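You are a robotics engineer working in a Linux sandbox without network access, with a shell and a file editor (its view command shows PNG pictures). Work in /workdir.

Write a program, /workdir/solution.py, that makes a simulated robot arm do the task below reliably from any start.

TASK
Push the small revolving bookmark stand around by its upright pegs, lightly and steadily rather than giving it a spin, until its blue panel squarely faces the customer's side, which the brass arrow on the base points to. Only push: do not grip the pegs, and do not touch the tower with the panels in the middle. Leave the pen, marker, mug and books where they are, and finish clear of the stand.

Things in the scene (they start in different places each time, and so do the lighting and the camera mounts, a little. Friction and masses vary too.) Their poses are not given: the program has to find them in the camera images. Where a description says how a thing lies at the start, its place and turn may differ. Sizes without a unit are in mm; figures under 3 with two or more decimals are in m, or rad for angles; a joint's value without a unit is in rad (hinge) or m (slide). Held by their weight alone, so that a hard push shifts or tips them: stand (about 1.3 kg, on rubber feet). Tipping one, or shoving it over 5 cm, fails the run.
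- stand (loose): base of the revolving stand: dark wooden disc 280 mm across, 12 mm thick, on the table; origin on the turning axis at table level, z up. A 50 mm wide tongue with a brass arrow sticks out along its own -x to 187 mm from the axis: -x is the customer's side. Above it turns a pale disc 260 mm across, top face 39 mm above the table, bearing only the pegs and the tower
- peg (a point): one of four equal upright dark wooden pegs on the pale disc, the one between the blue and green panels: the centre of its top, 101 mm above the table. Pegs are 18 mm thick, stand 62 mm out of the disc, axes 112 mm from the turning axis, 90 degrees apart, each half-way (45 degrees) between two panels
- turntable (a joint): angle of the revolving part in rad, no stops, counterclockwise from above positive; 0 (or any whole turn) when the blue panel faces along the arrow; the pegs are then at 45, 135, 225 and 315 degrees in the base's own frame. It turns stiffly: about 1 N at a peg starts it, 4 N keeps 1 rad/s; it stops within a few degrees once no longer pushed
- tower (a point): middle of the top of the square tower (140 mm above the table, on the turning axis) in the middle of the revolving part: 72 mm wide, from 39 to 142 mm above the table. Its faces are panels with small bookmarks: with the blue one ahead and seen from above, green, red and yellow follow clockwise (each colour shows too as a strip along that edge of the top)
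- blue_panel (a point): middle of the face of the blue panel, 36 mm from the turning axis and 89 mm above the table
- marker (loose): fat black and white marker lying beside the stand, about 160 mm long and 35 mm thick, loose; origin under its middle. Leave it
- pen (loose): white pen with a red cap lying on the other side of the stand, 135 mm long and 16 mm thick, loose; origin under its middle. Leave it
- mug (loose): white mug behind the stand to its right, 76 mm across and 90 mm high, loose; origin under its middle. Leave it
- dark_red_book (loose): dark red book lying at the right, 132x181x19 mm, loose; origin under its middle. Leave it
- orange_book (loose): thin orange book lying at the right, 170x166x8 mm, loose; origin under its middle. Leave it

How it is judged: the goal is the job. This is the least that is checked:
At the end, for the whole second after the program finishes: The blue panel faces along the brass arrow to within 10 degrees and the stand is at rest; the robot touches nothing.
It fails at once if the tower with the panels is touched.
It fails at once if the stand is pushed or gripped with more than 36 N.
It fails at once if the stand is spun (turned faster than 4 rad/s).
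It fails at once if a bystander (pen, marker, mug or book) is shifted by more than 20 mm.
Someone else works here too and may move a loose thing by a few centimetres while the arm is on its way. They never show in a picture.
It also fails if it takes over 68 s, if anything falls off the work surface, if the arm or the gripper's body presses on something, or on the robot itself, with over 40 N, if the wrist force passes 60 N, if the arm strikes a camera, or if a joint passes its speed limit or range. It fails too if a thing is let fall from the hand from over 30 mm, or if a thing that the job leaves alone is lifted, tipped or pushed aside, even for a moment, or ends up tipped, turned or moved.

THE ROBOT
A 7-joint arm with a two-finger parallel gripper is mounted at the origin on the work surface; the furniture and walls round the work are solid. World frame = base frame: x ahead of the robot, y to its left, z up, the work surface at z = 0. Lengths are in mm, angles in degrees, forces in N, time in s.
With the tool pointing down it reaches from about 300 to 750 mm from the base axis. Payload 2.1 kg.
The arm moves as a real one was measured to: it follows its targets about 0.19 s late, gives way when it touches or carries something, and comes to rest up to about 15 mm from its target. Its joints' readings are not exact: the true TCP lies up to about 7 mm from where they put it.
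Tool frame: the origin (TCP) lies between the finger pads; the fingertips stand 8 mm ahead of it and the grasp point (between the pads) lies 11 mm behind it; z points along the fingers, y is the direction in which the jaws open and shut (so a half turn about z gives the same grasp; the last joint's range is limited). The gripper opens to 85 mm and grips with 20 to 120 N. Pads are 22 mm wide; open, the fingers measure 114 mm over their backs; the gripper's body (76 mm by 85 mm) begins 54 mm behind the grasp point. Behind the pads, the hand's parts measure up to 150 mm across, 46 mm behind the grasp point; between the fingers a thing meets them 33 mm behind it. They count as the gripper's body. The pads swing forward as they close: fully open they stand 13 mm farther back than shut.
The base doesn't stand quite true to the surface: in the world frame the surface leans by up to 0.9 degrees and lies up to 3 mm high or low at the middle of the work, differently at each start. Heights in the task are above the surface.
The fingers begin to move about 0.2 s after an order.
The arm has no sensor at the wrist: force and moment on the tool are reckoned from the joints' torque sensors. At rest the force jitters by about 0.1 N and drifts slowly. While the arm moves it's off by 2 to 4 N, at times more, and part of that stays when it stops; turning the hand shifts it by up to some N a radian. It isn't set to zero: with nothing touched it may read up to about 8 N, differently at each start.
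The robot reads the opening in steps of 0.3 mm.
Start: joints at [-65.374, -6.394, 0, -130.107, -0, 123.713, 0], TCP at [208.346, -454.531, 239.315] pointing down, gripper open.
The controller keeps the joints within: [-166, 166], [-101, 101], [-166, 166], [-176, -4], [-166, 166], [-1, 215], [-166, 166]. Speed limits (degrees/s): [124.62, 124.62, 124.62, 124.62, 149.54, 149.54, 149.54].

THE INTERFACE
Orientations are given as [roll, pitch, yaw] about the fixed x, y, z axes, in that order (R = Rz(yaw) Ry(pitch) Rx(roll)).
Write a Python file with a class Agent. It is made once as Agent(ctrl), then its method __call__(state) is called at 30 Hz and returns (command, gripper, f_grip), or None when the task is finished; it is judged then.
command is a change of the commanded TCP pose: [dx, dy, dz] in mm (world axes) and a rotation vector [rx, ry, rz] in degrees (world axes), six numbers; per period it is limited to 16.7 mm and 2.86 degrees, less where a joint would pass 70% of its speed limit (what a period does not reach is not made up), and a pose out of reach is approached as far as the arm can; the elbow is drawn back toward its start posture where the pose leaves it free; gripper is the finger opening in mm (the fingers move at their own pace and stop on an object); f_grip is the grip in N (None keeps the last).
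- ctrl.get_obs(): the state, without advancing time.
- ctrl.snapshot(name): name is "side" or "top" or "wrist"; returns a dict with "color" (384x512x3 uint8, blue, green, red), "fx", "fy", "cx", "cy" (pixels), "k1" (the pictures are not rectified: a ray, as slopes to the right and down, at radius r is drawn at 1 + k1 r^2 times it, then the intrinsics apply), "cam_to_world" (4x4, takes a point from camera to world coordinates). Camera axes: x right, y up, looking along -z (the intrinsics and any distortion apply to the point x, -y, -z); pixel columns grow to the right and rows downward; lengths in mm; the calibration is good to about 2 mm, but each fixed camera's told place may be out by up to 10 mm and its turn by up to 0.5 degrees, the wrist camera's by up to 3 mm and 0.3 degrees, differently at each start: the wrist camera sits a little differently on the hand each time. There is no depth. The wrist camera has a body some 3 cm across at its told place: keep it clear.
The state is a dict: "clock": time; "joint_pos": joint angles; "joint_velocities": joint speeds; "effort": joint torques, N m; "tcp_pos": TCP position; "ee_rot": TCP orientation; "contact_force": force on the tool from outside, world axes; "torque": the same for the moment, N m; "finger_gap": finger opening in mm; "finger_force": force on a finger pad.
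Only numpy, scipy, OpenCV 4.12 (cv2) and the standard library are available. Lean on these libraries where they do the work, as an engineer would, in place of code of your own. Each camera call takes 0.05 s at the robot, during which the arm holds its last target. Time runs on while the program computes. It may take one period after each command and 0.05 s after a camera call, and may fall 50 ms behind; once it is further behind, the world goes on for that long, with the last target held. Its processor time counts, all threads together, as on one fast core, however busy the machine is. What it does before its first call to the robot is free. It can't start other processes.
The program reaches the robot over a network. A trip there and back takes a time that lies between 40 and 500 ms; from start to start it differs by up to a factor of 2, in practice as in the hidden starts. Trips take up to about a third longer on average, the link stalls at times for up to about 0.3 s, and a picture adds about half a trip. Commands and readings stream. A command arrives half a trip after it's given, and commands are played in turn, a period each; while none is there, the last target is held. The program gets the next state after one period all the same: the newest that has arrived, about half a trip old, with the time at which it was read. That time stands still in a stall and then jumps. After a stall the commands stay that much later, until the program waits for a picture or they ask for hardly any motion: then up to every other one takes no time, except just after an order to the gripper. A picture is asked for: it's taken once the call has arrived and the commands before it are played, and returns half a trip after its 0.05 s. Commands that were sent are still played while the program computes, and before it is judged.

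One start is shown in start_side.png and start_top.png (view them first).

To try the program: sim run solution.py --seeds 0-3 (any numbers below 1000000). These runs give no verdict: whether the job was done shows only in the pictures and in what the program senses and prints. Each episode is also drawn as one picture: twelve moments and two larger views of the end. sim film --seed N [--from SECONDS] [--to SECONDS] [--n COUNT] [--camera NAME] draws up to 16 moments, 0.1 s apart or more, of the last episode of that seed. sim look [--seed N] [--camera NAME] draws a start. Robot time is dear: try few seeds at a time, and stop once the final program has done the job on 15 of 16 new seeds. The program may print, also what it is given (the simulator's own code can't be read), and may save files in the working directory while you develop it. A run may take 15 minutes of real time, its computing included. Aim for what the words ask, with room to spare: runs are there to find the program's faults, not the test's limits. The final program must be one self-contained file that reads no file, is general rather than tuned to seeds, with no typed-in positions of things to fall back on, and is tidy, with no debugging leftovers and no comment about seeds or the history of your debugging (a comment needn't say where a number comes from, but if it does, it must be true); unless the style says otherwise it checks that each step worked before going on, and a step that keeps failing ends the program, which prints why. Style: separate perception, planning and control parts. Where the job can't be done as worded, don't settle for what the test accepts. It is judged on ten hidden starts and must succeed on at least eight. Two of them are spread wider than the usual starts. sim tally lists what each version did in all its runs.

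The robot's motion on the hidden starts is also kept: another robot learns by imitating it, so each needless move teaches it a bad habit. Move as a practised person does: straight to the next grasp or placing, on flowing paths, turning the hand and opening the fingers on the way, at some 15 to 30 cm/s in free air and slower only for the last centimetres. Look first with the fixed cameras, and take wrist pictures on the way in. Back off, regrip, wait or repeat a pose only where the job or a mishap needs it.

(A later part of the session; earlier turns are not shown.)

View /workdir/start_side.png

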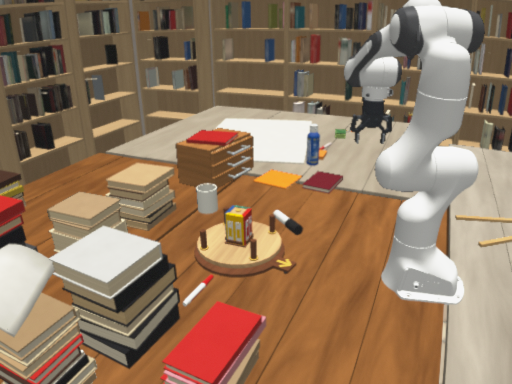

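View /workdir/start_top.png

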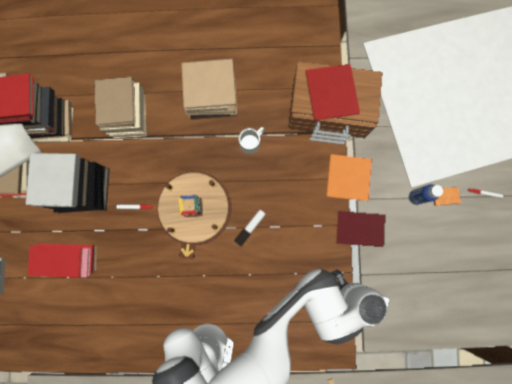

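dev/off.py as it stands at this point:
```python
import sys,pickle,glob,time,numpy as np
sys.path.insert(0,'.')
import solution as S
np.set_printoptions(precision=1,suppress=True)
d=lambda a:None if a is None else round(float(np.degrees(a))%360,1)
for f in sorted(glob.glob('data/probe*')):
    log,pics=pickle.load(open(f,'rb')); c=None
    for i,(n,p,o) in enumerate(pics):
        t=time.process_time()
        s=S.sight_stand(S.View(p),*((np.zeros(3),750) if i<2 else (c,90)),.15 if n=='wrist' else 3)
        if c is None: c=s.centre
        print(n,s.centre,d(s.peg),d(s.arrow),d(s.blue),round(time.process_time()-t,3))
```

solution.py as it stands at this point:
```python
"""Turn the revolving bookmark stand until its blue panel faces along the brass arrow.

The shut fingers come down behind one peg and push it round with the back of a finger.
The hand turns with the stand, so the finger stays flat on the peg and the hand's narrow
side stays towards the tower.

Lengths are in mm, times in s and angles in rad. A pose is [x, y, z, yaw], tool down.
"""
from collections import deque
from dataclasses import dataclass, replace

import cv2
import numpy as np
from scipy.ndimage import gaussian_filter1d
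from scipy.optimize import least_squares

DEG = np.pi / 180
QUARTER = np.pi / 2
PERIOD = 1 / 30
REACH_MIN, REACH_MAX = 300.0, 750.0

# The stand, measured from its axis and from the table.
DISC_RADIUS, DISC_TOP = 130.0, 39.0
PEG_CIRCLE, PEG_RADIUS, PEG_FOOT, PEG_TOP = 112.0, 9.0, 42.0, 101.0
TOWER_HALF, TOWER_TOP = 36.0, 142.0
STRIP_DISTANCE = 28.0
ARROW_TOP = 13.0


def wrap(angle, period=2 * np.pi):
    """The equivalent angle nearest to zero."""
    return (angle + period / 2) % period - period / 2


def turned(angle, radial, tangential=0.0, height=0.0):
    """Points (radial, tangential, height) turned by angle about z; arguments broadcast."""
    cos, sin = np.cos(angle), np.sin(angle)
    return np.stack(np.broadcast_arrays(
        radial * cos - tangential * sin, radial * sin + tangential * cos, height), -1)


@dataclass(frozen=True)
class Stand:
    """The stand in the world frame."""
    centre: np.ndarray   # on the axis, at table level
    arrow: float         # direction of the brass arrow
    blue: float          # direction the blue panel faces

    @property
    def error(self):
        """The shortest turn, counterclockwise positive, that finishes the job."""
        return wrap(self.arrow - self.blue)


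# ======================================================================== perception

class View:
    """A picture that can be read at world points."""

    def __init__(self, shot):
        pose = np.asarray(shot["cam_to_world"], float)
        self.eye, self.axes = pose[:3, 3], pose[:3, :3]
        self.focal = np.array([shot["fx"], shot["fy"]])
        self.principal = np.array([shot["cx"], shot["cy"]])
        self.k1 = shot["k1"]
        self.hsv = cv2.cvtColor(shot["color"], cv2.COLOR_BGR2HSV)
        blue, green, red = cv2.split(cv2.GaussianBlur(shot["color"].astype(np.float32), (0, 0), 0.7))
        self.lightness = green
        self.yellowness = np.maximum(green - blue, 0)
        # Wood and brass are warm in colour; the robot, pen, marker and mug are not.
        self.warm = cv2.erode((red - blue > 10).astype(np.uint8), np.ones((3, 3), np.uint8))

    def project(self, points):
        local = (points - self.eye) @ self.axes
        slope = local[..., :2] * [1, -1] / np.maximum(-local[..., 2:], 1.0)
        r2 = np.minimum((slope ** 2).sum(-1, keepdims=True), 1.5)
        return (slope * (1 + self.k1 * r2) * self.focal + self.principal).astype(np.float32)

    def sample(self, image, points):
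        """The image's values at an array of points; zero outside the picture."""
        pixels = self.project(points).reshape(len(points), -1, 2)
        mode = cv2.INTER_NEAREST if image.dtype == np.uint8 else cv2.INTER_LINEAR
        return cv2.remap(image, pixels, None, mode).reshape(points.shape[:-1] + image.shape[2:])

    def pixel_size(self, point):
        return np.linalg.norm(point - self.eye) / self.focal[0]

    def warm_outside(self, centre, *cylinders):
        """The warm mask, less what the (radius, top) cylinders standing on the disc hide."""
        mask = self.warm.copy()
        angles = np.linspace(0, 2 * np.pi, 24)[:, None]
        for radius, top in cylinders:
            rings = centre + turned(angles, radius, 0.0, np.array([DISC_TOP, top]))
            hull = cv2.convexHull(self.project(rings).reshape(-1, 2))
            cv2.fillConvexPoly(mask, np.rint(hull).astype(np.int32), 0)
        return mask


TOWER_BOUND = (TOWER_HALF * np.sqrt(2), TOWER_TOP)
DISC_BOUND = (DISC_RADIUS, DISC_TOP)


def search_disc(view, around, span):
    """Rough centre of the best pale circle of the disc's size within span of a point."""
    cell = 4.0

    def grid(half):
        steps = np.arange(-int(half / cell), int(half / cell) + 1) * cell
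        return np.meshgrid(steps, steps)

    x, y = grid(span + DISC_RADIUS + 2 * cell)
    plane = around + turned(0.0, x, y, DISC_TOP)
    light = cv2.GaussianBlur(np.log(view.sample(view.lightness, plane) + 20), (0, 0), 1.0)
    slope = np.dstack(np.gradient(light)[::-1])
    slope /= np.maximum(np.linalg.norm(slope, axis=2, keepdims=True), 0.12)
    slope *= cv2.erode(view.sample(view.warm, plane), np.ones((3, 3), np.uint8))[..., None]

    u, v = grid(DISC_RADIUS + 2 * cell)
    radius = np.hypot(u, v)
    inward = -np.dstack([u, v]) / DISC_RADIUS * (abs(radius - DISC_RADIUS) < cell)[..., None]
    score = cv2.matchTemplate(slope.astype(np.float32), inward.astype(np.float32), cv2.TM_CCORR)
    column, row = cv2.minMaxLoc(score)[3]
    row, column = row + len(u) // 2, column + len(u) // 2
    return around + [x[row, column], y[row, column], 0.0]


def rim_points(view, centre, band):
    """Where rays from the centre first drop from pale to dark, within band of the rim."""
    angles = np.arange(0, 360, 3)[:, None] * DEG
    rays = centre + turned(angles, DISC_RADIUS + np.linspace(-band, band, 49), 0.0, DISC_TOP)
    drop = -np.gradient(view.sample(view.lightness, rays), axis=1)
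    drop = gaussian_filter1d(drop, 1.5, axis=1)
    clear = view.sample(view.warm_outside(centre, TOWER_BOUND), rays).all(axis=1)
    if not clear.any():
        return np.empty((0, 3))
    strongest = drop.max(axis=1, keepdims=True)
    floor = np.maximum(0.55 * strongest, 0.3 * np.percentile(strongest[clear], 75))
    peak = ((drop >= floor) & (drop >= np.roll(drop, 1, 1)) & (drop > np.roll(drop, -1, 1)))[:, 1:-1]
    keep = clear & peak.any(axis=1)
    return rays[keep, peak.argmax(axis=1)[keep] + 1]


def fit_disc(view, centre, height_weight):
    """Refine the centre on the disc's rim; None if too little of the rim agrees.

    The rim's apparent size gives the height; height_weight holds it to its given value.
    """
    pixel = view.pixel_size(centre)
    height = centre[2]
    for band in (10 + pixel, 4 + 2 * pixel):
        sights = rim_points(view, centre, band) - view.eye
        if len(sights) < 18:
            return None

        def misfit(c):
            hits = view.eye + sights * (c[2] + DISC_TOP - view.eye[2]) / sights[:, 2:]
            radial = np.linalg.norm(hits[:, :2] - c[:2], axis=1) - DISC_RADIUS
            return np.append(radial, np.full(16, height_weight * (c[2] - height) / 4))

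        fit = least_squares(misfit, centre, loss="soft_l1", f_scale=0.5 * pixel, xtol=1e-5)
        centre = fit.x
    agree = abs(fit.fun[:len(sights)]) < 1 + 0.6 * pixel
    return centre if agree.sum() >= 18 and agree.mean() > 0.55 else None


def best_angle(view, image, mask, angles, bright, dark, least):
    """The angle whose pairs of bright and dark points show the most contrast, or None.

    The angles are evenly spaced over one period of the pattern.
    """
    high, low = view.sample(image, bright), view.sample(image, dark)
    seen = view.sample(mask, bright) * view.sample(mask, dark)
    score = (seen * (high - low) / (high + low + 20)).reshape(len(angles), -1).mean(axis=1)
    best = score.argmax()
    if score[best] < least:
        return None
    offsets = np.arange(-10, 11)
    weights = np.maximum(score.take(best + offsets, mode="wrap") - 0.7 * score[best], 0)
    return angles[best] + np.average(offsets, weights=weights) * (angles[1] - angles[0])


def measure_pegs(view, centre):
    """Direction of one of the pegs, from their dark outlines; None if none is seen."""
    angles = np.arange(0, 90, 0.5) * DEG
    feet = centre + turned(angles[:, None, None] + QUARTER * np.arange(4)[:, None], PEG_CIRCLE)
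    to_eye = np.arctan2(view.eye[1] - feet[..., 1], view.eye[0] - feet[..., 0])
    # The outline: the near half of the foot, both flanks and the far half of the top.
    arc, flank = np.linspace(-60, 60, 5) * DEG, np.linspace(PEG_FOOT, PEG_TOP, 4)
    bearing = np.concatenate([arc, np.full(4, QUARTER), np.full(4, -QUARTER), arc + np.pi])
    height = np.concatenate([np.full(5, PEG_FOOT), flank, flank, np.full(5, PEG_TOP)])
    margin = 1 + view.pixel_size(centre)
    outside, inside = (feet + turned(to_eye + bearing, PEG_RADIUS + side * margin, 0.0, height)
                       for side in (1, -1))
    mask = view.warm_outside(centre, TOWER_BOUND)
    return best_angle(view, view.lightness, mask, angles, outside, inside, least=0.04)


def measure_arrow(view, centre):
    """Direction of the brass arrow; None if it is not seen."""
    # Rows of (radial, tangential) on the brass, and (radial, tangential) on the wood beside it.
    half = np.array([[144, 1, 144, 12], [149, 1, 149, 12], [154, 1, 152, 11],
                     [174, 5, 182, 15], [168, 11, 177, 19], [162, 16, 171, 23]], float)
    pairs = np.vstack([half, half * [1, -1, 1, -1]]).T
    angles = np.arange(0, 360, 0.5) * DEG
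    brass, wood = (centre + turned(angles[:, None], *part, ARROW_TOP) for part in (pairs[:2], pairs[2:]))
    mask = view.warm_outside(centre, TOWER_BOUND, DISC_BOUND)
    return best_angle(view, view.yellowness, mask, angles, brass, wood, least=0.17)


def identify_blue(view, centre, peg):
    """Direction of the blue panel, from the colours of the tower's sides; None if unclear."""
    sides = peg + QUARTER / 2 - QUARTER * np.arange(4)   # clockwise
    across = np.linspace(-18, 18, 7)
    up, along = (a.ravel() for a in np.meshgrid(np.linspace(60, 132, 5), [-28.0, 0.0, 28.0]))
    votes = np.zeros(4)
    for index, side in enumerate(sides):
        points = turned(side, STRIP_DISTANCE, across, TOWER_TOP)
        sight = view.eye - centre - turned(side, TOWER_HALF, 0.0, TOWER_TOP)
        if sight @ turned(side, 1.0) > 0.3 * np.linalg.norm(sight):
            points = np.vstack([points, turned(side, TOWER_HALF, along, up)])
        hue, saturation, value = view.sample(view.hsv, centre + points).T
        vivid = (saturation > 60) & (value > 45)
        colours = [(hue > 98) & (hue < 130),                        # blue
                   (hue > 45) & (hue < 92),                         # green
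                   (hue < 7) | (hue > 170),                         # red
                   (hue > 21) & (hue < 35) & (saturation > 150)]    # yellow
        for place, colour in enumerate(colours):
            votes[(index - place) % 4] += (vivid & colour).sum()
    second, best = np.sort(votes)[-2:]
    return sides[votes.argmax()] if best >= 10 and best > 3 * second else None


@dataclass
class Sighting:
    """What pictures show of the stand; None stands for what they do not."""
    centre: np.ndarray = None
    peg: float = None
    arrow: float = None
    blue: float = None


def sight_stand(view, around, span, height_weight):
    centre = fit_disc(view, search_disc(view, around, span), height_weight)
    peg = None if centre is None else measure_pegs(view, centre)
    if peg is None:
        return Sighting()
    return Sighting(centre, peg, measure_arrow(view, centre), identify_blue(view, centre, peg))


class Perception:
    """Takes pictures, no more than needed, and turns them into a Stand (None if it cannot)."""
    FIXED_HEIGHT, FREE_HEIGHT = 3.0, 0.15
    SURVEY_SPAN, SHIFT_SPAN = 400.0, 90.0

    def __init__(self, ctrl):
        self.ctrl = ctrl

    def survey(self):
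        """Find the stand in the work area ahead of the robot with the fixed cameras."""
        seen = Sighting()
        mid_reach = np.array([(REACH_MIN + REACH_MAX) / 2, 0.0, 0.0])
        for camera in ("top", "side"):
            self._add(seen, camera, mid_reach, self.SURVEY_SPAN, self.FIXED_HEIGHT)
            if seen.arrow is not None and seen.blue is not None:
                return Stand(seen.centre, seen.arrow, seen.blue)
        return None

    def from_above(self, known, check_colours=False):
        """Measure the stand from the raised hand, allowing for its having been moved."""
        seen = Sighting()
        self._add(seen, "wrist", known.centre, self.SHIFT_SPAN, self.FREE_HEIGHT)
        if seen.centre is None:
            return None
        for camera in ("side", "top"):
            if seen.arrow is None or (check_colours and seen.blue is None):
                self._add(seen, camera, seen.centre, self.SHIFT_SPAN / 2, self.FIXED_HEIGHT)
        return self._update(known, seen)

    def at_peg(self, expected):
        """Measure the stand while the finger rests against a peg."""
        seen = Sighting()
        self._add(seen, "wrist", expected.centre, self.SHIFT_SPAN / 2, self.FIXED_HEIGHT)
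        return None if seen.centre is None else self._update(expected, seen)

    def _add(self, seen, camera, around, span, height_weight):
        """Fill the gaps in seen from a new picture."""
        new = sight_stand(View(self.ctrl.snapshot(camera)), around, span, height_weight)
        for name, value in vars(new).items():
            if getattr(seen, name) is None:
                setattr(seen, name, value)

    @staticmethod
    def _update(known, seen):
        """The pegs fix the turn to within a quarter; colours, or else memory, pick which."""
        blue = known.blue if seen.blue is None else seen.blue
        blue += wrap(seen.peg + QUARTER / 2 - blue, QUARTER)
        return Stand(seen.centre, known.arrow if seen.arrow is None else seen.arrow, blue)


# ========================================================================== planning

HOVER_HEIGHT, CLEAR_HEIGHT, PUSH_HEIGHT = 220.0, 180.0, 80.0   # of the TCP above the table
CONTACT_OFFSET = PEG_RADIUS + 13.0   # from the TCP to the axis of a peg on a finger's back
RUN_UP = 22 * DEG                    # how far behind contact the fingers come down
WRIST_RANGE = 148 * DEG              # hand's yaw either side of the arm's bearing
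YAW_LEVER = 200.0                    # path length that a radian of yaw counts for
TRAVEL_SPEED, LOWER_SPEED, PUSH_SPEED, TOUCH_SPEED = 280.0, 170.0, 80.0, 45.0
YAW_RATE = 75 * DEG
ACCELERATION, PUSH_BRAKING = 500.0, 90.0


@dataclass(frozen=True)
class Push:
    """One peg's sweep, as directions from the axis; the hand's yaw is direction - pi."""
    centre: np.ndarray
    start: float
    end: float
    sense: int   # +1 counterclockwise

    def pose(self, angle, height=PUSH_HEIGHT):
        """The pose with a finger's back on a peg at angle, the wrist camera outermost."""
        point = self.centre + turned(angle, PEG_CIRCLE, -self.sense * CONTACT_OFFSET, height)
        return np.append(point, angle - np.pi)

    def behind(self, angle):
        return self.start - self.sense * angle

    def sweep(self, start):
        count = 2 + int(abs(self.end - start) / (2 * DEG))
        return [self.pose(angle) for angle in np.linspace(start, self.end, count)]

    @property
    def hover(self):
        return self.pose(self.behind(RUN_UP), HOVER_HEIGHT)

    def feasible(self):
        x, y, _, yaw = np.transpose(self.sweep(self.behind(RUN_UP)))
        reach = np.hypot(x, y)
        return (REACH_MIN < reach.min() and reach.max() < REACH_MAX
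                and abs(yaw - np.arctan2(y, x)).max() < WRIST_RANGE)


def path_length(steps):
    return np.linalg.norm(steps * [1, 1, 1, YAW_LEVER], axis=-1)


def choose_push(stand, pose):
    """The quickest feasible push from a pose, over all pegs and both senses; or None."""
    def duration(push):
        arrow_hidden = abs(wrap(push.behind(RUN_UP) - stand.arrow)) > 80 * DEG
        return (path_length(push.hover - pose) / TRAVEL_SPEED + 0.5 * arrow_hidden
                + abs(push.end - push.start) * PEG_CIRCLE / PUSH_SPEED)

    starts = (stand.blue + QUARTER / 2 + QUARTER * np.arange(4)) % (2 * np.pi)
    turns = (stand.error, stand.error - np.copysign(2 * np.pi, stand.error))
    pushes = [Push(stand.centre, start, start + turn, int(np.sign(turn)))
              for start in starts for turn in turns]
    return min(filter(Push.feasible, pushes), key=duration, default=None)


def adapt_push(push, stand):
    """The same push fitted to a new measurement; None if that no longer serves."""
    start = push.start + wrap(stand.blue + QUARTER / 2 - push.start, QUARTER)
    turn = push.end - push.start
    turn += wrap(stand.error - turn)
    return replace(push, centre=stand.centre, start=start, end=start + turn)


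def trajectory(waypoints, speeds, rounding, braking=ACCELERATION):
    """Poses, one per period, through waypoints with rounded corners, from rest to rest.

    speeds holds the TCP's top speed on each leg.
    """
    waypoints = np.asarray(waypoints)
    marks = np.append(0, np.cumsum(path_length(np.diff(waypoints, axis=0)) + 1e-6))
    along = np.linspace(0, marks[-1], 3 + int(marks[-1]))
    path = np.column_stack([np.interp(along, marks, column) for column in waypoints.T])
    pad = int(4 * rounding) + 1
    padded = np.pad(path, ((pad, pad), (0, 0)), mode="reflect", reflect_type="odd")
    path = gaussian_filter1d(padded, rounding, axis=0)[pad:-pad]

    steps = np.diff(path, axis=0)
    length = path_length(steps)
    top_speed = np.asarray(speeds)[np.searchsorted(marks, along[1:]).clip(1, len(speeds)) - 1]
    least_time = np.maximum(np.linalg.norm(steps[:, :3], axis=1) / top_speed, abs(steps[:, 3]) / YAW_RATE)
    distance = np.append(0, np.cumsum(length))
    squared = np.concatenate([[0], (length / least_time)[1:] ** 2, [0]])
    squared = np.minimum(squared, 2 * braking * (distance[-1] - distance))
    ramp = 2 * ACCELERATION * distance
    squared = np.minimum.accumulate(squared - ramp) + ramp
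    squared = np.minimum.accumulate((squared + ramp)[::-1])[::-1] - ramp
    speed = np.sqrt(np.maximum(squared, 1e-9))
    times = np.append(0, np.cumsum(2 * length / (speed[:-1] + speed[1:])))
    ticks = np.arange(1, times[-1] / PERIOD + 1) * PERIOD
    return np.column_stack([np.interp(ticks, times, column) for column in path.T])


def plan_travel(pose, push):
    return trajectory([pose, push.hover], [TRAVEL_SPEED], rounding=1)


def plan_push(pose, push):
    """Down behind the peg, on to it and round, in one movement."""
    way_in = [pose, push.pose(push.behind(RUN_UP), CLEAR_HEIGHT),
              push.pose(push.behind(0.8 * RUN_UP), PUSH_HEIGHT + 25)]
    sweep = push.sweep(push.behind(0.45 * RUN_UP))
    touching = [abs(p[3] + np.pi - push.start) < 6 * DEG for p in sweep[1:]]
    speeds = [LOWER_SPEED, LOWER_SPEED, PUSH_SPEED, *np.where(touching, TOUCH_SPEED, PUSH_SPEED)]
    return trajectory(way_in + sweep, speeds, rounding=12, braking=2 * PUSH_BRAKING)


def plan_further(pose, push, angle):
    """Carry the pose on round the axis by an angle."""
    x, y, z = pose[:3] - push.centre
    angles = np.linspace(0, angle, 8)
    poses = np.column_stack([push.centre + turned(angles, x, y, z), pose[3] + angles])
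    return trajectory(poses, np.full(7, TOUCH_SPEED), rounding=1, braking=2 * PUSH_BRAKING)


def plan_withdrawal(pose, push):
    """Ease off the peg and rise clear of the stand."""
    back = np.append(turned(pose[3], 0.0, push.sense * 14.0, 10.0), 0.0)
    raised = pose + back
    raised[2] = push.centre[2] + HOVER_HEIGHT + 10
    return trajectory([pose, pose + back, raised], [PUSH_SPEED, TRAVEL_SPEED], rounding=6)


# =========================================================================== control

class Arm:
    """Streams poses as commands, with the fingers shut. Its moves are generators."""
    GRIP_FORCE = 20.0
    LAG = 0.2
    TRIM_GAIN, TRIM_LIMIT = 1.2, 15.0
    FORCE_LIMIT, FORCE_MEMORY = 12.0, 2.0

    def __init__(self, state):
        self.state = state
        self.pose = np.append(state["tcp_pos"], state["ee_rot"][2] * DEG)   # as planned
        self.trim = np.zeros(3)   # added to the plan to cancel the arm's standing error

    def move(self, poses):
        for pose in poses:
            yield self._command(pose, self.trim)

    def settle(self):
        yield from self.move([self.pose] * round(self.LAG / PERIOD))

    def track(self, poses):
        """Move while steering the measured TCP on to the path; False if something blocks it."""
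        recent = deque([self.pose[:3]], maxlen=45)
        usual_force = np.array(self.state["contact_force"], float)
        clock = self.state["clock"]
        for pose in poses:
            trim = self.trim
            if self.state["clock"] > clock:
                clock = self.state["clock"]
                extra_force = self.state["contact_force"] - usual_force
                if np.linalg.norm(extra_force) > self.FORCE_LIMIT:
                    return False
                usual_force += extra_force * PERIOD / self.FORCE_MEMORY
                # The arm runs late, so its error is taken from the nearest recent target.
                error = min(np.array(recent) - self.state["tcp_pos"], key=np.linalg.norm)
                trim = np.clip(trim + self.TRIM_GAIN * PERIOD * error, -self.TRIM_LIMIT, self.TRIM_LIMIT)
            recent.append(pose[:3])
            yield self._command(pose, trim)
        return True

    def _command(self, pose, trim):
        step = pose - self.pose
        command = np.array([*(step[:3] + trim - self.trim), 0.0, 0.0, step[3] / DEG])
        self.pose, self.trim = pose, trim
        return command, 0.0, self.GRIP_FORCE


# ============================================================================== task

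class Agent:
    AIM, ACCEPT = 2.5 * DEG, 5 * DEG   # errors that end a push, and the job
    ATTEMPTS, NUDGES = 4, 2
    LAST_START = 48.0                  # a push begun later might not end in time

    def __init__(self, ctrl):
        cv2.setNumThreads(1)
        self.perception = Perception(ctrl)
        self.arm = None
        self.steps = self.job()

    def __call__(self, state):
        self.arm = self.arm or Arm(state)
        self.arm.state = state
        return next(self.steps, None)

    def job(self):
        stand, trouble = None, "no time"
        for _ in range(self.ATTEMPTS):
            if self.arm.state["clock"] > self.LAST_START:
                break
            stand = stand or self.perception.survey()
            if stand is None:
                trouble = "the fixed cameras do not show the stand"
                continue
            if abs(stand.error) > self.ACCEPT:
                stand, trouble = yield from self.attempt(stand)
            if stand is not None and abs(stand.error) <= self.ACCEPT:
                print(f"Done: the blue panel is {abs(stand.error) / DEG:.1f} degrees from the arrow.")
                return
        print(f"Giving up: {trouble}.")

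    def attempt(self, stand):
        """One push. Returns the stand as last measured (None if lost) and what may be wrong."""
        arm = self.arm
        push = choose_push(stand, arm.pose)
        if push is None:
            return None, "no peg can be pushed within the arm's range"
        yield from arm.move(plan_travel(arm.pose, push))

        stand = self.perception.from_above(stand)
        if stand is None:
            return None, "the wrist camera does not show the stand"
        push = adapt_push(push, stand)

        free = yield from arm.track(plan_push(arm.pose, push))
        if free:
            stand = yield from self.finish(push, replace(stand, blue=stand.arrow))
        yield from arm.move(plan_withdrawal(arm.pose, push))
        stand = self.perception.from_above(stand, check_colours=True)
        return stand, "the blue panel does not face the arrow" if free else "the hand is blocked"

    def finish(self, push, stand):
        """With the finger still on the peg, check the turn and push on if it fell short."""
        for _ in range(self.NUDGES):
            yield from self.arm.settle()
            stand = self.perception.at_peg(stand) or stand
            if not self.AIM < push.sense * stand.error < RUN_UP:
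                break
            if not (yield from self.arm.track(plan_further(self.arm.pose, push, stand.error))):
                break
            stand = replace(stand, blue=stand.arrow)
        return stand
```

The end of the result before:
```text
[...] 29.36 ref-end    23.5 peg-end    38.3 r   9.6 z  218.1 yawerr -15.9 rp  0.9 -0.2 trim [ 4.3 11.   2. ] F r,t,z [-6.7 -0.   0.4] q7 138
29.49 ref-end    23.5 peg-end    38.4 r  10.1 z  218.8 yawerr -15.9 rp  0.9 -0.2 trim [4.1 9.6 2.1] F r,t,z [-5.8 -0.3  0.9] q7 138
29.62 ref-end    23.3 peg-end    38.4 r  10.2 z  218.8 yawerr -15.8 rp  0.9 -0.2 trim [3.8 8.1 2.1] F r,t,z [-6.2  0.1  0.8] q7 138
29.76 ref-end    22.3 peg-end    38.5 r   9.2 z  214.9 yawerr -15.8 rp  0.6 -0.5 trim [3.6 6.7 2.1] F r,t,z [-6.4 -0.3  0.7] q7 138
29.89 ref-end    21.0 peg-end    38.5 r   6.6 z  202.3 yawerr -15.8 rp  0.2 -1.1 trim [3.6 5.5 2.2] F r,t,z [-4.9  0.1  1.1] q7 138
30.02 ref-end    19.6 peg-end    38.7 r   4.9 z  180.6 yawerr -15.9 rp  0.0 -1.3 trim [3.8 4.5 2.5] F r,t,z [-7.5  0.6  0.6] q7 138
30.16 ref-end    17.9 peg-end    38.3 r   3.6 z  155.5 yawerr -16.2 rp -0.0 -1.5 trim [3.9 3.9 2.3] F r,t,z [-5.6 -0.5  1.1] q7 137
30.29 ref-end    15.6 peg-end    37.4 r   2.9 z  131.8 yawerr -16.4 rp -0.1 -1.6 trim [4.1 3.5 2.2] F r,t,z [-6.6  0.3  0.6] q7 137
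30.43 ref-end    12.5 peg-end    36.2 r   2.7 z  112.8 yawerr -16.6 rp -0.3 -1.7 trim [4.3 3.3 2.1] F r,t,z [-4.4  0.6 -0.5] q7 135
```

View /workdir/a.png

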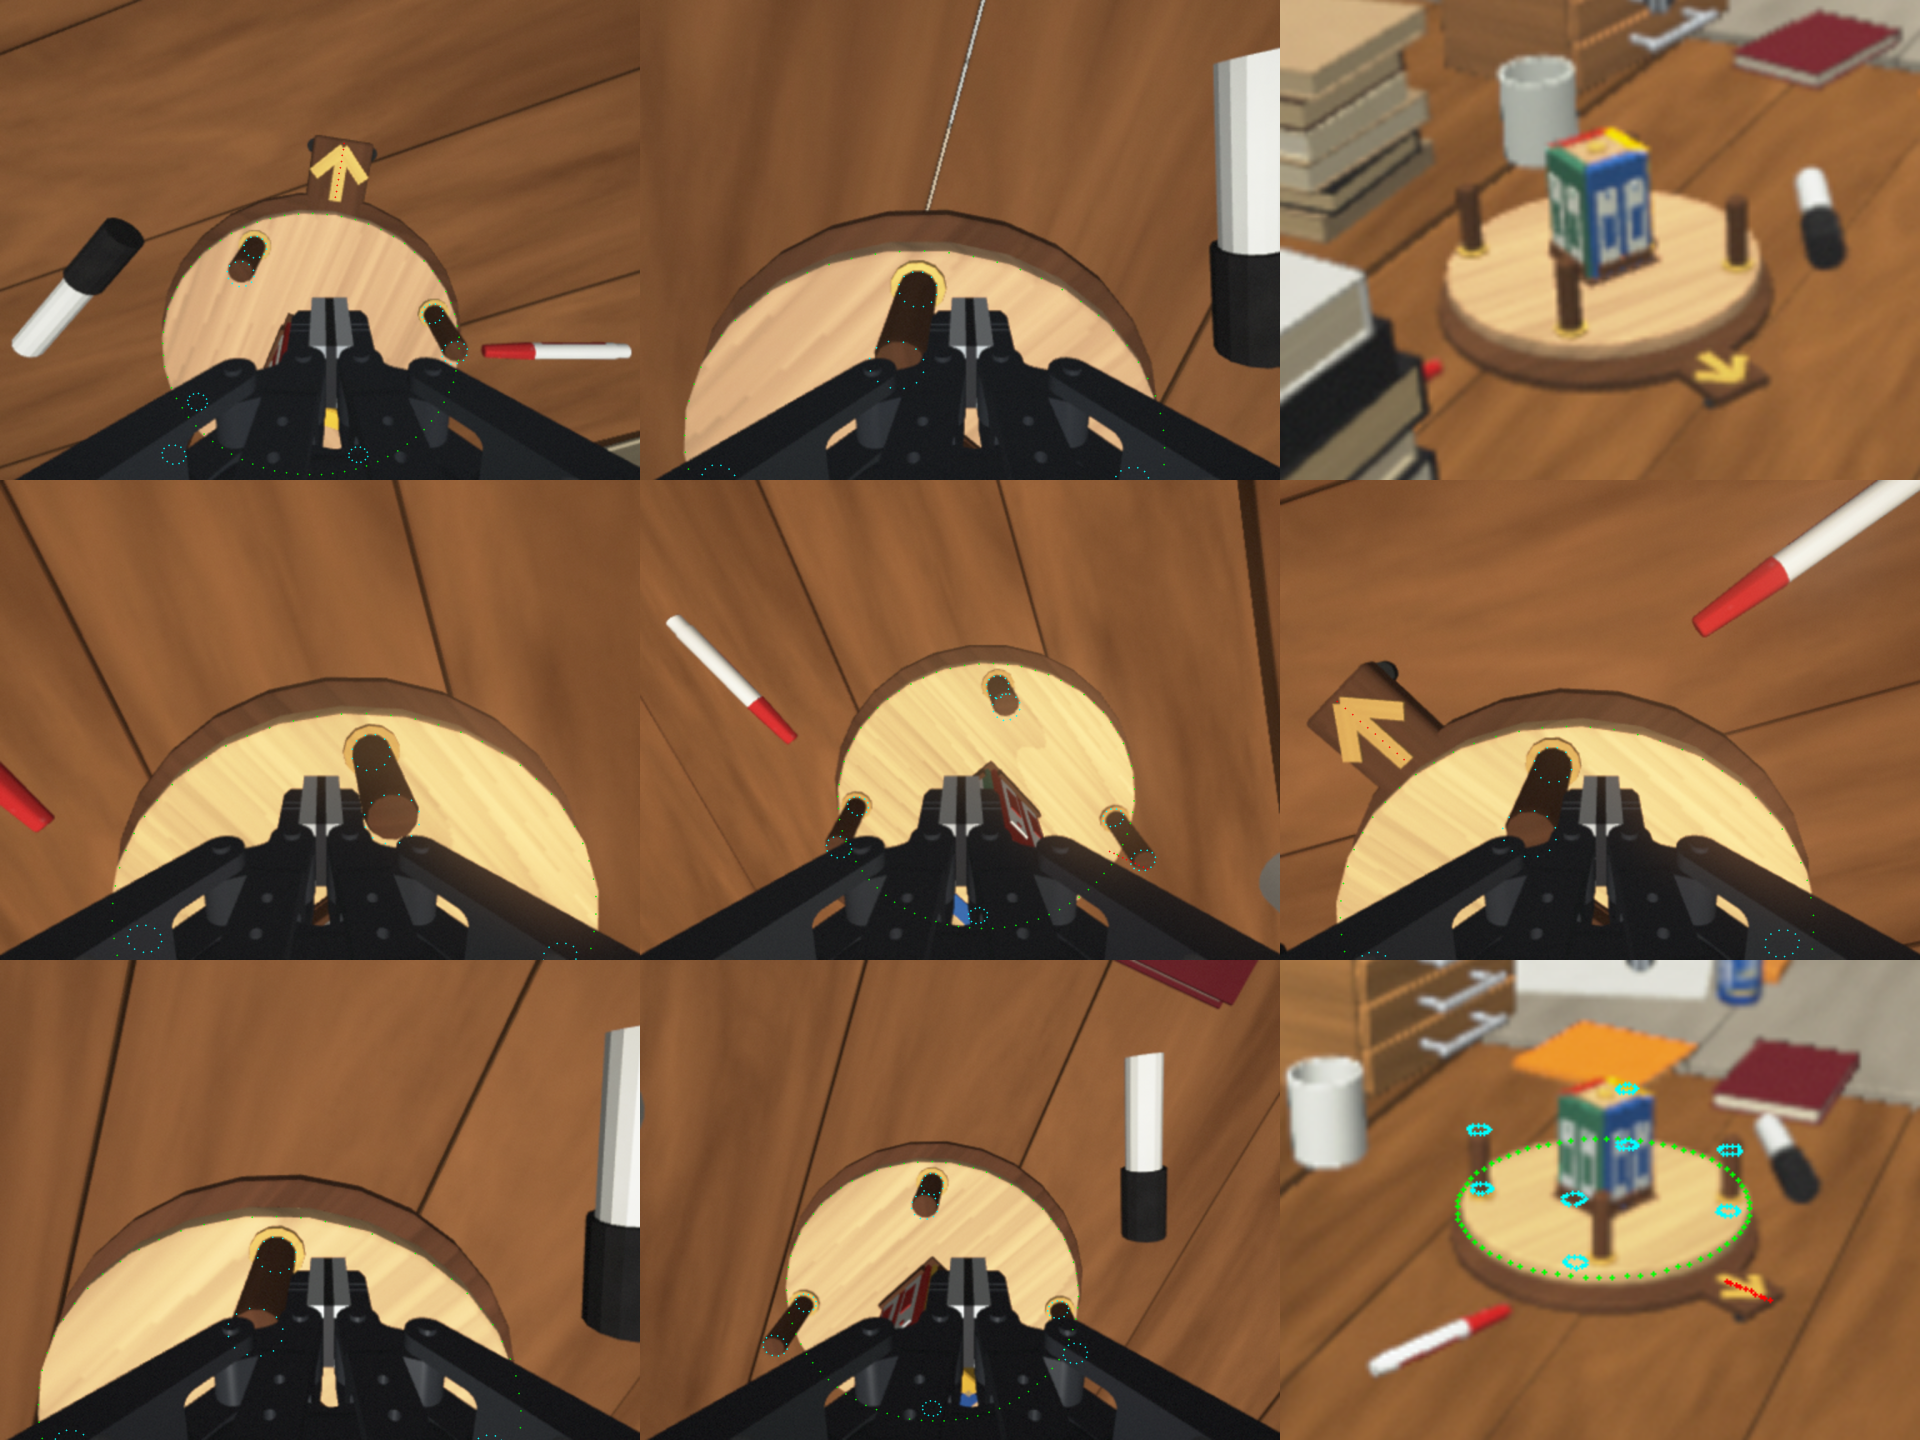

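```bash
cd /workdir; cat > dev/zoom.py <<'E'
import sys,pickle,glob,numpy as np,cv2
sys.path.insert(0,'.')
import solution as S
ims=[]
def z(shot,s,k):
    v=S.View(shot); c=s['centre']
    pegs=[c+S.turned(s['peg']+j*np.pi/2,112.) for j in range(4)]
    pegs.sort(key=lambda p:np.linalg.norm(p-v.eye)); p=pegs[k]
    u=v.project(p+[0,0,75]); x,y=int(u[0])-75,int(u[1])-75; x=min(max(x,0),362);y=min(max(y,0),234)
    im=cv2.resize((255*(shot['color'][y:y+150,x:x+150]/255.)**.55).astype('u1'),None,fx=4,fy=4,interpolation=cv2.INTER_CUBIC)
    for h,r in((39,9.),(39,12.),(101,9.)):
        for q in v.project(p+S.turned(np.radians(np.arange(0,360,15)),r,0.,h)): cv2.circle(im,(int((q[0]-x+.5)*4),int((q[1]-y+.5)*4)),1,(255,0,0),-1)
    ims.append(im)
for k,i,j in(('397_174',2,0),('411_169',2,0),('377_196',2,0),('397_174',1,1)):
    p=pickle.load(open(sorted(glob.glob(f'data/run*{k}*'))[0],'rb'))['pics'][i]; z(p['shot'],p['s'],j)
for f,i,j in zip(sorted(glob.glob('data/probe*')),(4,4),(1,2)):
    p=pickle.load(open(f,'rb'))[1][i][1]; z(p,vars(S.sight_stand(S.View(p),np.array([540,0,0.]),90,.15)),j)
cv2.imwrite('a.png',np.vstack([np.hstack(ims[:3]),np.hstack(ims[3:])]))
E
python3 dev/zoom.py
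```

View /workdir/a.png

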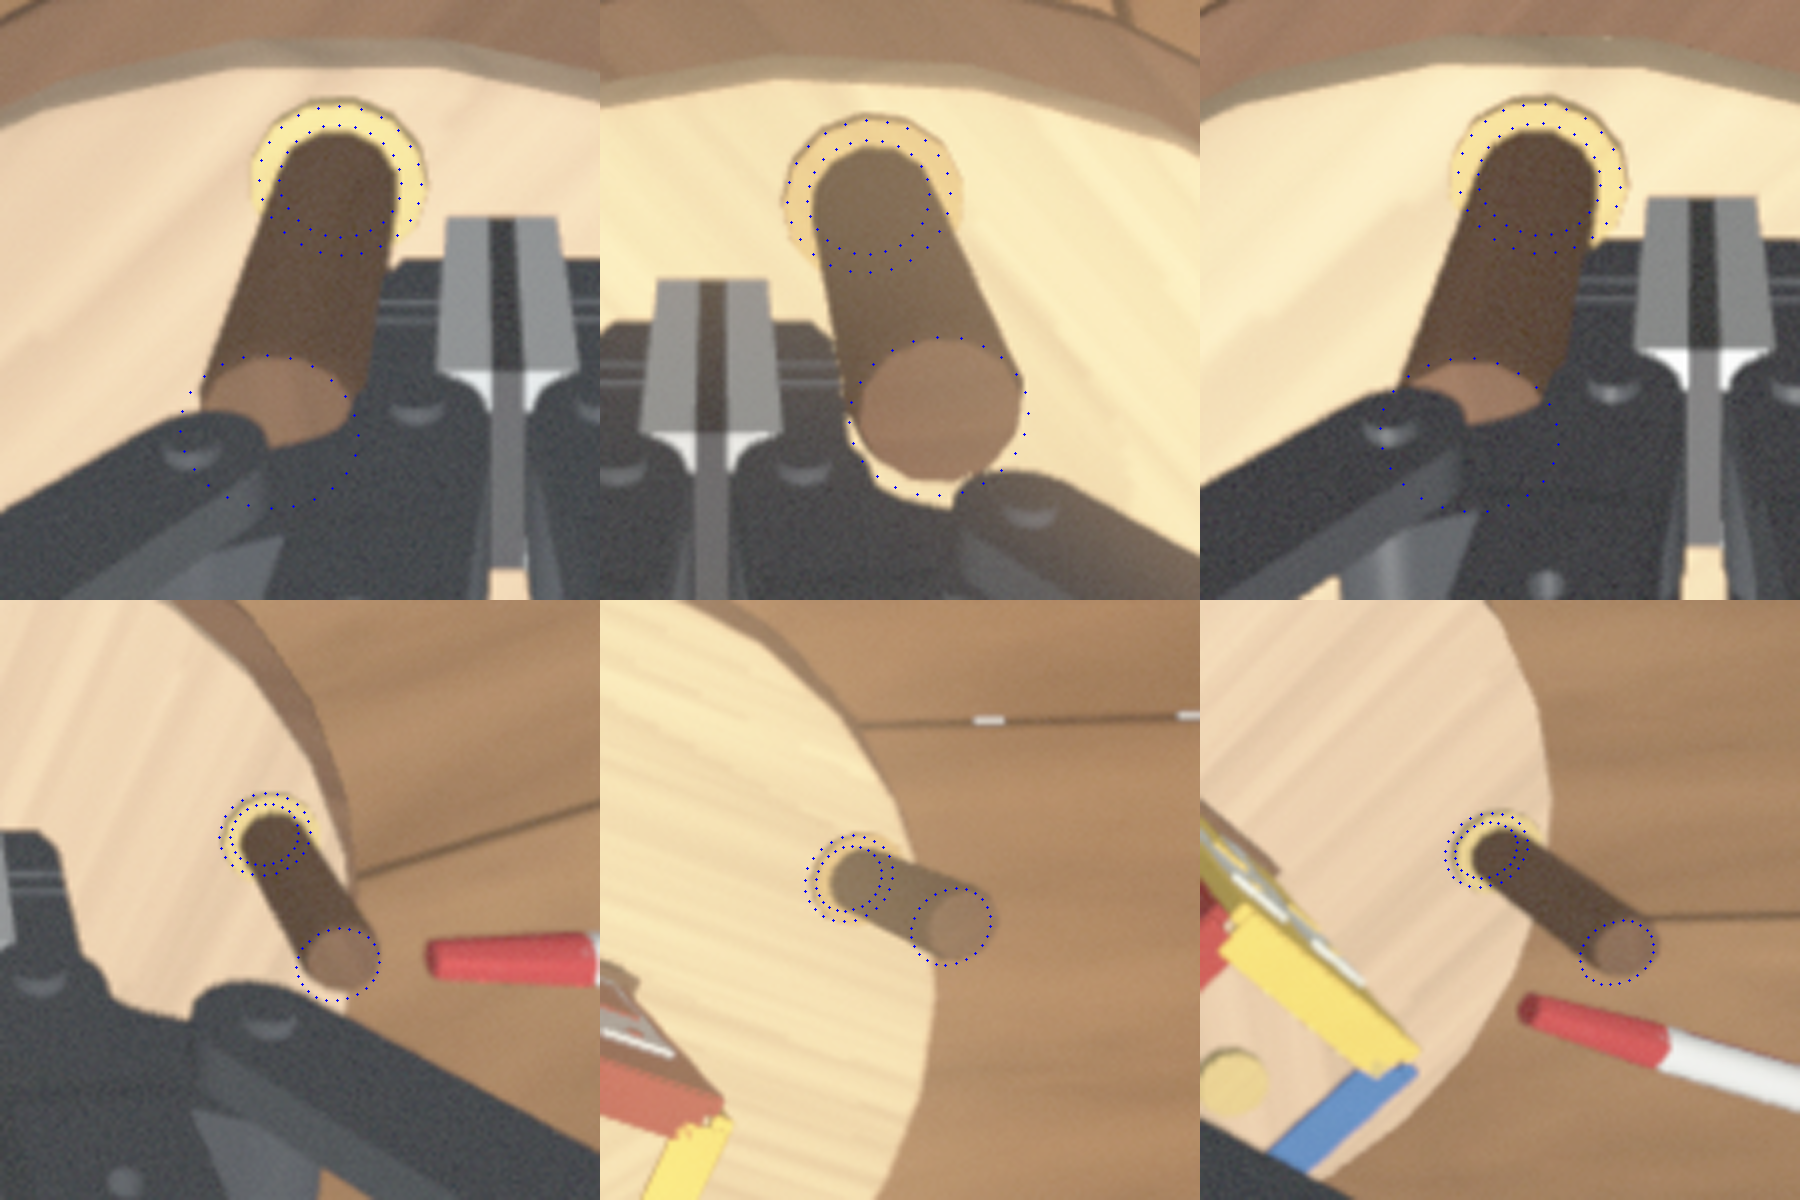

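```bash
cd /workdir; sim film --seed 1 --from 21.8 --to 26.3 --n 16 --camera wrist
```

```text
picture: /workdir/pics/part_0_1.png
```

View /workdir/pics/part_0_1.png

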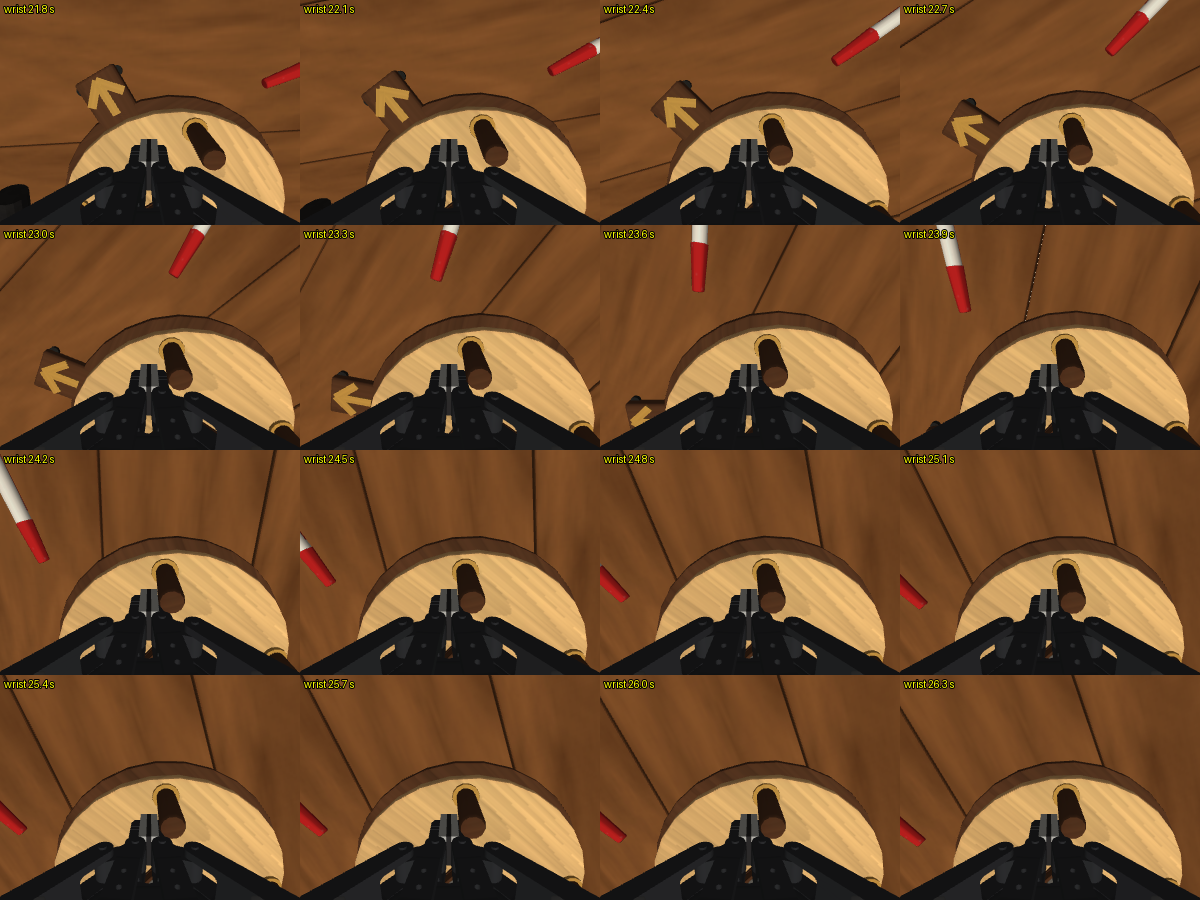

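```bash
cd /workdir; python3 - <<'E'
s=open('solution.py').read()
def rep(a,b):
    global s
    assert s.count(a)==1,(s.count(a),a)
    s=s.replace(a,b)
rep('''    def warm_outside(self, centre, *cylinders):
        """The warm mask, less what the (radius, top) cylinders standing on the disc hide."""
        mask = self.warm.copy()
        angles = np.linspace(0, 2 * np.pi, 24)[:, None]
        for radius, top in cylinders:
            rings = centre + turned(angles, radius, 0.0, np.array([DISC_TOP, top]))
''','''    def unhidden(self, centre, *cylinders):
        """The warm mask, less what the tower and other (place, radius, top) cylinders hide."""
        mask = self.warm.copy()
        angles = np.linspace(0, 2 * np.pi, 24)[:, None]
        for place, radius, top in ((centre, TOWER_HALF * np.sqrt(2), TOWER_TOP), *cylinders):
            rings = place + turned(angles, radius, 0.0, np.array([DISC_TOP, top]))
''')
rep('''TOWER_BOUND = (TOWER_HALF * np.sqrt(2), TOWER_TOP)
DISC_BOUND = (DISC_RADIUS, DISC_TOP)


''','')
s=s.replace("view.warm_outside(centre, TOWER_BOUND)","view.unhidden(centre)")
rep("    mask = view.warm_outside(centre, TOWER_BOUND, DISC_BOUND)\n",
'''    feet = centre + turned(peg + QUARTER * np.arange(4), PEG_CIRCLE)
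    mask = view.unhidden(centre, (centre, DISC_RADIUS, DISC_TOP),
                         *((foot, PEG_RADIUS + 4, PEG_TOP + 4) for foot in feet))
''')
rep("def measure_arrow(view, centre):","def measure_arrow(view, centre, peg):")
rep("measure_arrow(view, centre), ","measure_arrow(view, centre, peg), ")
rep("np.maximum(0.55 * strongest, 0.3 * np.percentile(strongest[clear], 75))","np.maximum(0.35 * strongest, 0.3 * np.percentile(strongest[clear], 75))")
rep("for band in (10 + pixel, 4 + 2 * pixel):","for band in (8 + 6 * pixel, 4 + 2 * pixel):")
rep('loss="soft_l1", f_scale=0.5 * pixel','loss="cauchy", f_scale=band / 8')
open('solution.py','w').write(s)
E
cat > dev/off.py <<'E'
import sys,pickle,glob,time,numpy as np
sys.path.insert(0,'.')
import solution as S
from scipy.spatial.transform import Rotation as R
np.set_printoptions(precision=1,suppress=True)
d=lambda a:None if a is None else round(float(np.degrees(a))%360,1)
sc=[]; ba=S.best_angle
def b2(view,image,mask,angles,bright,dark,least):
    high, low = view.sample(image, bright), view.sample(image, dark)
    seen = view.sample(mask, bright) * view.sample(mask, dark)
    s = (seen * (high - low) / (high + low + 20)).reshape(len(angles), -1).mean(axis=1)
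    r=np.roll(s,-s.argmax()); sc.append((round(float(r[0]),2),round(float(r[30:-30].max()),2)))
    return ba(view,image,mask,angles,bright,dark,least)
S.best_angle=b2
for f in sorted(glob.glob('data/run*'))[int(sys.argv[1]):]:
    L=pickle.load(open(f,'rb')); print(f)
    for i,p in enumerate(L['pics']):
        sc.clear()
        s=S.sight_stand(S.View(p['shot']),p['around'],p['span'],p['hw']); ex=''
        if p['name']=='wrist' and s.centre is not None and p['obs']['tcp_pos'][2]<100:
            o=p['obs']; P=s.centre+S.turned(s.peg+np.arange(4)*np.pi/2,112.,0.,95.)-o['tcp_pos']
            ex=min(P@R.from_euler('xyz',o['ee_rot'],degrees=True).as_matrix(),key=np.linalg.norm)
        print(' ',i,p['name'],round(p['obs']['tcp_pos'][2]),s.centre,d(s.peg),d(s.arrow),d(s.blue),sc,ex)
for f in sorted(glob.glob('data/probe*')) if sys.argv[1]=='0' else []:
    log,pics=pickle.load(open(f,'rb')); c=None
    for i,(n,p,o) in enumerate(pics):
        sc.clear()
        s=S.sight_stand(S.View(p),*((np.array([525.,0,0]),400) if i<2 else (c,90)),.15 if n=='wrist' else 3)
        if c is None: c=s.centre
        print(n,s.centre,d(s.peg),d(s.arrow),d(s.blue),sc)
E
python3 dev/off.py 0
```

```text
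data/run_1799217109_377_196.pkl
  0 top 239 [ 464.7 -138.2   -0.2] 46.0 156.5 1.0 [(0.25, -0.04), (0.38, 0.1)] 
  1 wrist 219 [ 464.  -150.3   -1. ] 46.2 156.8 None [(0.18, 0.03), (0.54, 0.15)] 
  2 wrist 76 [ 454.7 -143.7   -1. ] 20.0 None None [(0.09, 0.01), (0.06, 0.06)] [  5.7  22.7 -17.4]
  3 wrist 223 [ 454.4 -147.2   -3.7] 19.7 None None [(0.23, 0.0), (0.04, 0.04)] 
  4 side 224 [ 461.7 -121.8   -4.4] 21.6 159.0 156.6 [(0.06, 0.05), (0.3, 0.12)] 
data/run_1799217109_397_174.pkl
  0 top 239 [568.9  42.8  -0. ] 3.6 151.6 48.6 [(0.25, -0.03), (0.39, 0.07)] 
  1 wrist 219 [572.7  36.6   6.4] 4.2 152.4 None [(0.18, 0.02), (0.55, 0.15)] 
  2 wrist 85 [564.4  42.3   6.4] 16.4 None None [(0.09, 0.0), (0.05, 0.03)] [  3.3  22.1 -16.4]
  3 wrist 230 [566.5  39.4   3.9] 16.3 None None [(0.24, 0.0), (0.03, 0.03)] 
  4 side 231 [551.8  60.9   3.3] 15.9 152.1 150.9 [(0.12, 0.03), (0.4, 0.15)] 
  5 top 231 [568.6  41.9   3.7] 15.5 None None [(0.08, -0.01), (0.08, 0.08)] 
data/run_1799217142_411_169.pkl
  0 top 239 [500.1   2.6  -0.6] 24.5 205.4 339.5 [(0.29, -0.04), (0.32, 0.04)] 
  1 wrist 218 [516.5 -16.   -1.3] 24.3 205.7 None [(0.17, 0.02), (0.42, 0.14)] 
  2 wrist 80 [511.1 -14.3  -0.9] 68.5 None None [(0.08, 0.01), (0.06, 0.05)] [ -5.6 -20.5 -14.4]
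  3 wrist 226 [512.4 -17.1   0.6] 67.9 None None [(0.18, 0.0), (0.06, 0.05)] 
  4 side 226 [504.9 -11.1   0.6] 67.6 206.5 202.6 [(0.2, -0.01), (0.27, 0.1)] 
  5 wrist 218 [510.9 -16.7  -0.9] 68.2 299.3 None [(0.19, 0.03), (0.19, 0.09)] 
  6 wrist 83 [515.9 -13.8  -0.6] 78.5 207.0 None [(0.09, 0.02), (0.49, 0.14)] [  2.5  25.3 -11.4]
  7 wrist 231 [517.1 -18.    1.9] 78.3 206.1 None [(0.19, 0.02), (0.47, 0.08)] 
  8 side 232 [504.1  -8.8   1.7] 78.1 206.7 303.1 [(0.19, 0.01), (0.27, 0.1)] 
  9 wrist 228 [517.4 -18.1  -0.8] 78.3 205.9 None [(0.19, 0.03), (0.43, 0.06)] 
  10 wrist 76 [511.3 -13.9  -0.5] 74.7 None None [(0.09, 0.01), (0.06, 0.05)] [-11.6 -14.  -18.4]
  11 wrist 76 [513.  -10.7  -0. ] 69.6 None None [(0.1, 0.0), (0.08, 0.04)] [-10.9 -14.1 -18.9]
  12 wrist 226 [515.1 -10.6   0.7] 69.4 None None [(0.17, -0.0), (0.12, 0.08)] 
  13 side 226 [507.9  -5.2   0.3] 68.9 206.5 203.9 [(0.2, 0.0), (0.26, 0.11)] 
  14 wrist 218 [513.9 -10.3  -0.7] 69.4 302.7 None [(0.17, 0.03), (0.18, 0.1)] 
  15 wrist 83 [518.7  -7.2  -0.3] 82.1 206.9 None [(0.09, 0.02), (0.49, 0.11)] [  3.8  25.3 -11.7]
  16 wrist 230 [520.1 -11.6   1.7] 81.9 206.1 None [(0.2, 0.01), (0.47, 0.08)] 
  17 side 231 [506.9  -3.2   1.5] 81.6 206.6 306.6 [(0.19, 0.02), (0.26, 0.11)] 
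top [500.1   2.6  -0.6] 24.5 205.4 339.5 [(0.29, -0.04), (0.32, 0.04)]
side [504.8 -12.   -0.2] 24.6 206.7 339.6 [(0.12, 0.04), (0.26, 0.1)]
wrist None None None None []
wrist [516.  -20.1  -2.1] 24.7 205.7 339.7 [(0.2, -0.0), (0.41, 0.06)]
wrist [516.2 -20.1  -2. ] 24.7 205.7 339.7 [(0.2, -0.0), (0.41, 0.05)]
side [505.1 -13.   -0.8] 24.5 206.7 339.5 [(0.12, 0.04), (0.26, 0.11)]
top [498.8   2.6  -0.8] 23.3 206.2 None [(0.11, -0.02), (0.28, 0.05)]
wrist [513.  -19.8  -2.7] 24.6 205.8 339.6 [(0.13, 0.01), (0.3, 0.08)]
side [505.1 -12.9  -0.8] 24.5 206.7 339.5 [(0.12, 0.05), (0.26, 0.11)]
wrist [517.9 -15.    1.4] 24.7 205.9 339.7 [(0.17, 0.01), (0.41, 0.05)]
side [505.2 -12.8  -0.8] 24.6 206.7 339.6 [(0.12, 0.04), (0.26, 0.1)]
top [568.9  42.8  -0. ] 3.6 151.6 48.6 [(0.25, -0.03), (0.39, 0.07)]
side [554.3  56.5  -0.4] 3.7 152.3 48.7 [(0.15, 0.01), (0.4, 0.15)]
wrist None None None None []
wrist [571.7  35.7   1.1] 3.8 152.4 48.8 [(0.18, 0.01), (0.54, 0.09)]
wrist [571.8  35.8   1.1] 3.7 152.4 48.7 [(0.18, 0.01), (0.54, 0.09)]
side [554.6  56.6  -0.5] 3.9 152.4 48.9 [(0.14, 0.01), (0.4, 0.15)]
top [568.6  43.1  -0.1] 3.3 None 48.3 [(0.11, -0.01), (0.08, 0.07)]
wrist [570.   35.6   3.5] 4.1 None 49.1 [(0.2, 0.0), (0.04, 0.03)]
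side [554.7  56.4  -0.5] 3.9 152.4 48.9 [(0.14, 0.01), (0.41, 0.16)]
wrist [570.1  40.3   9.2] 4.6 153.3 None [(0.16, 0.03), (0.53, 0.08)]
side [554.4  56.1  -0.4] 3.6 152.2 48.6 [(0.15, 0.01), (0.4, 0.15)]
```

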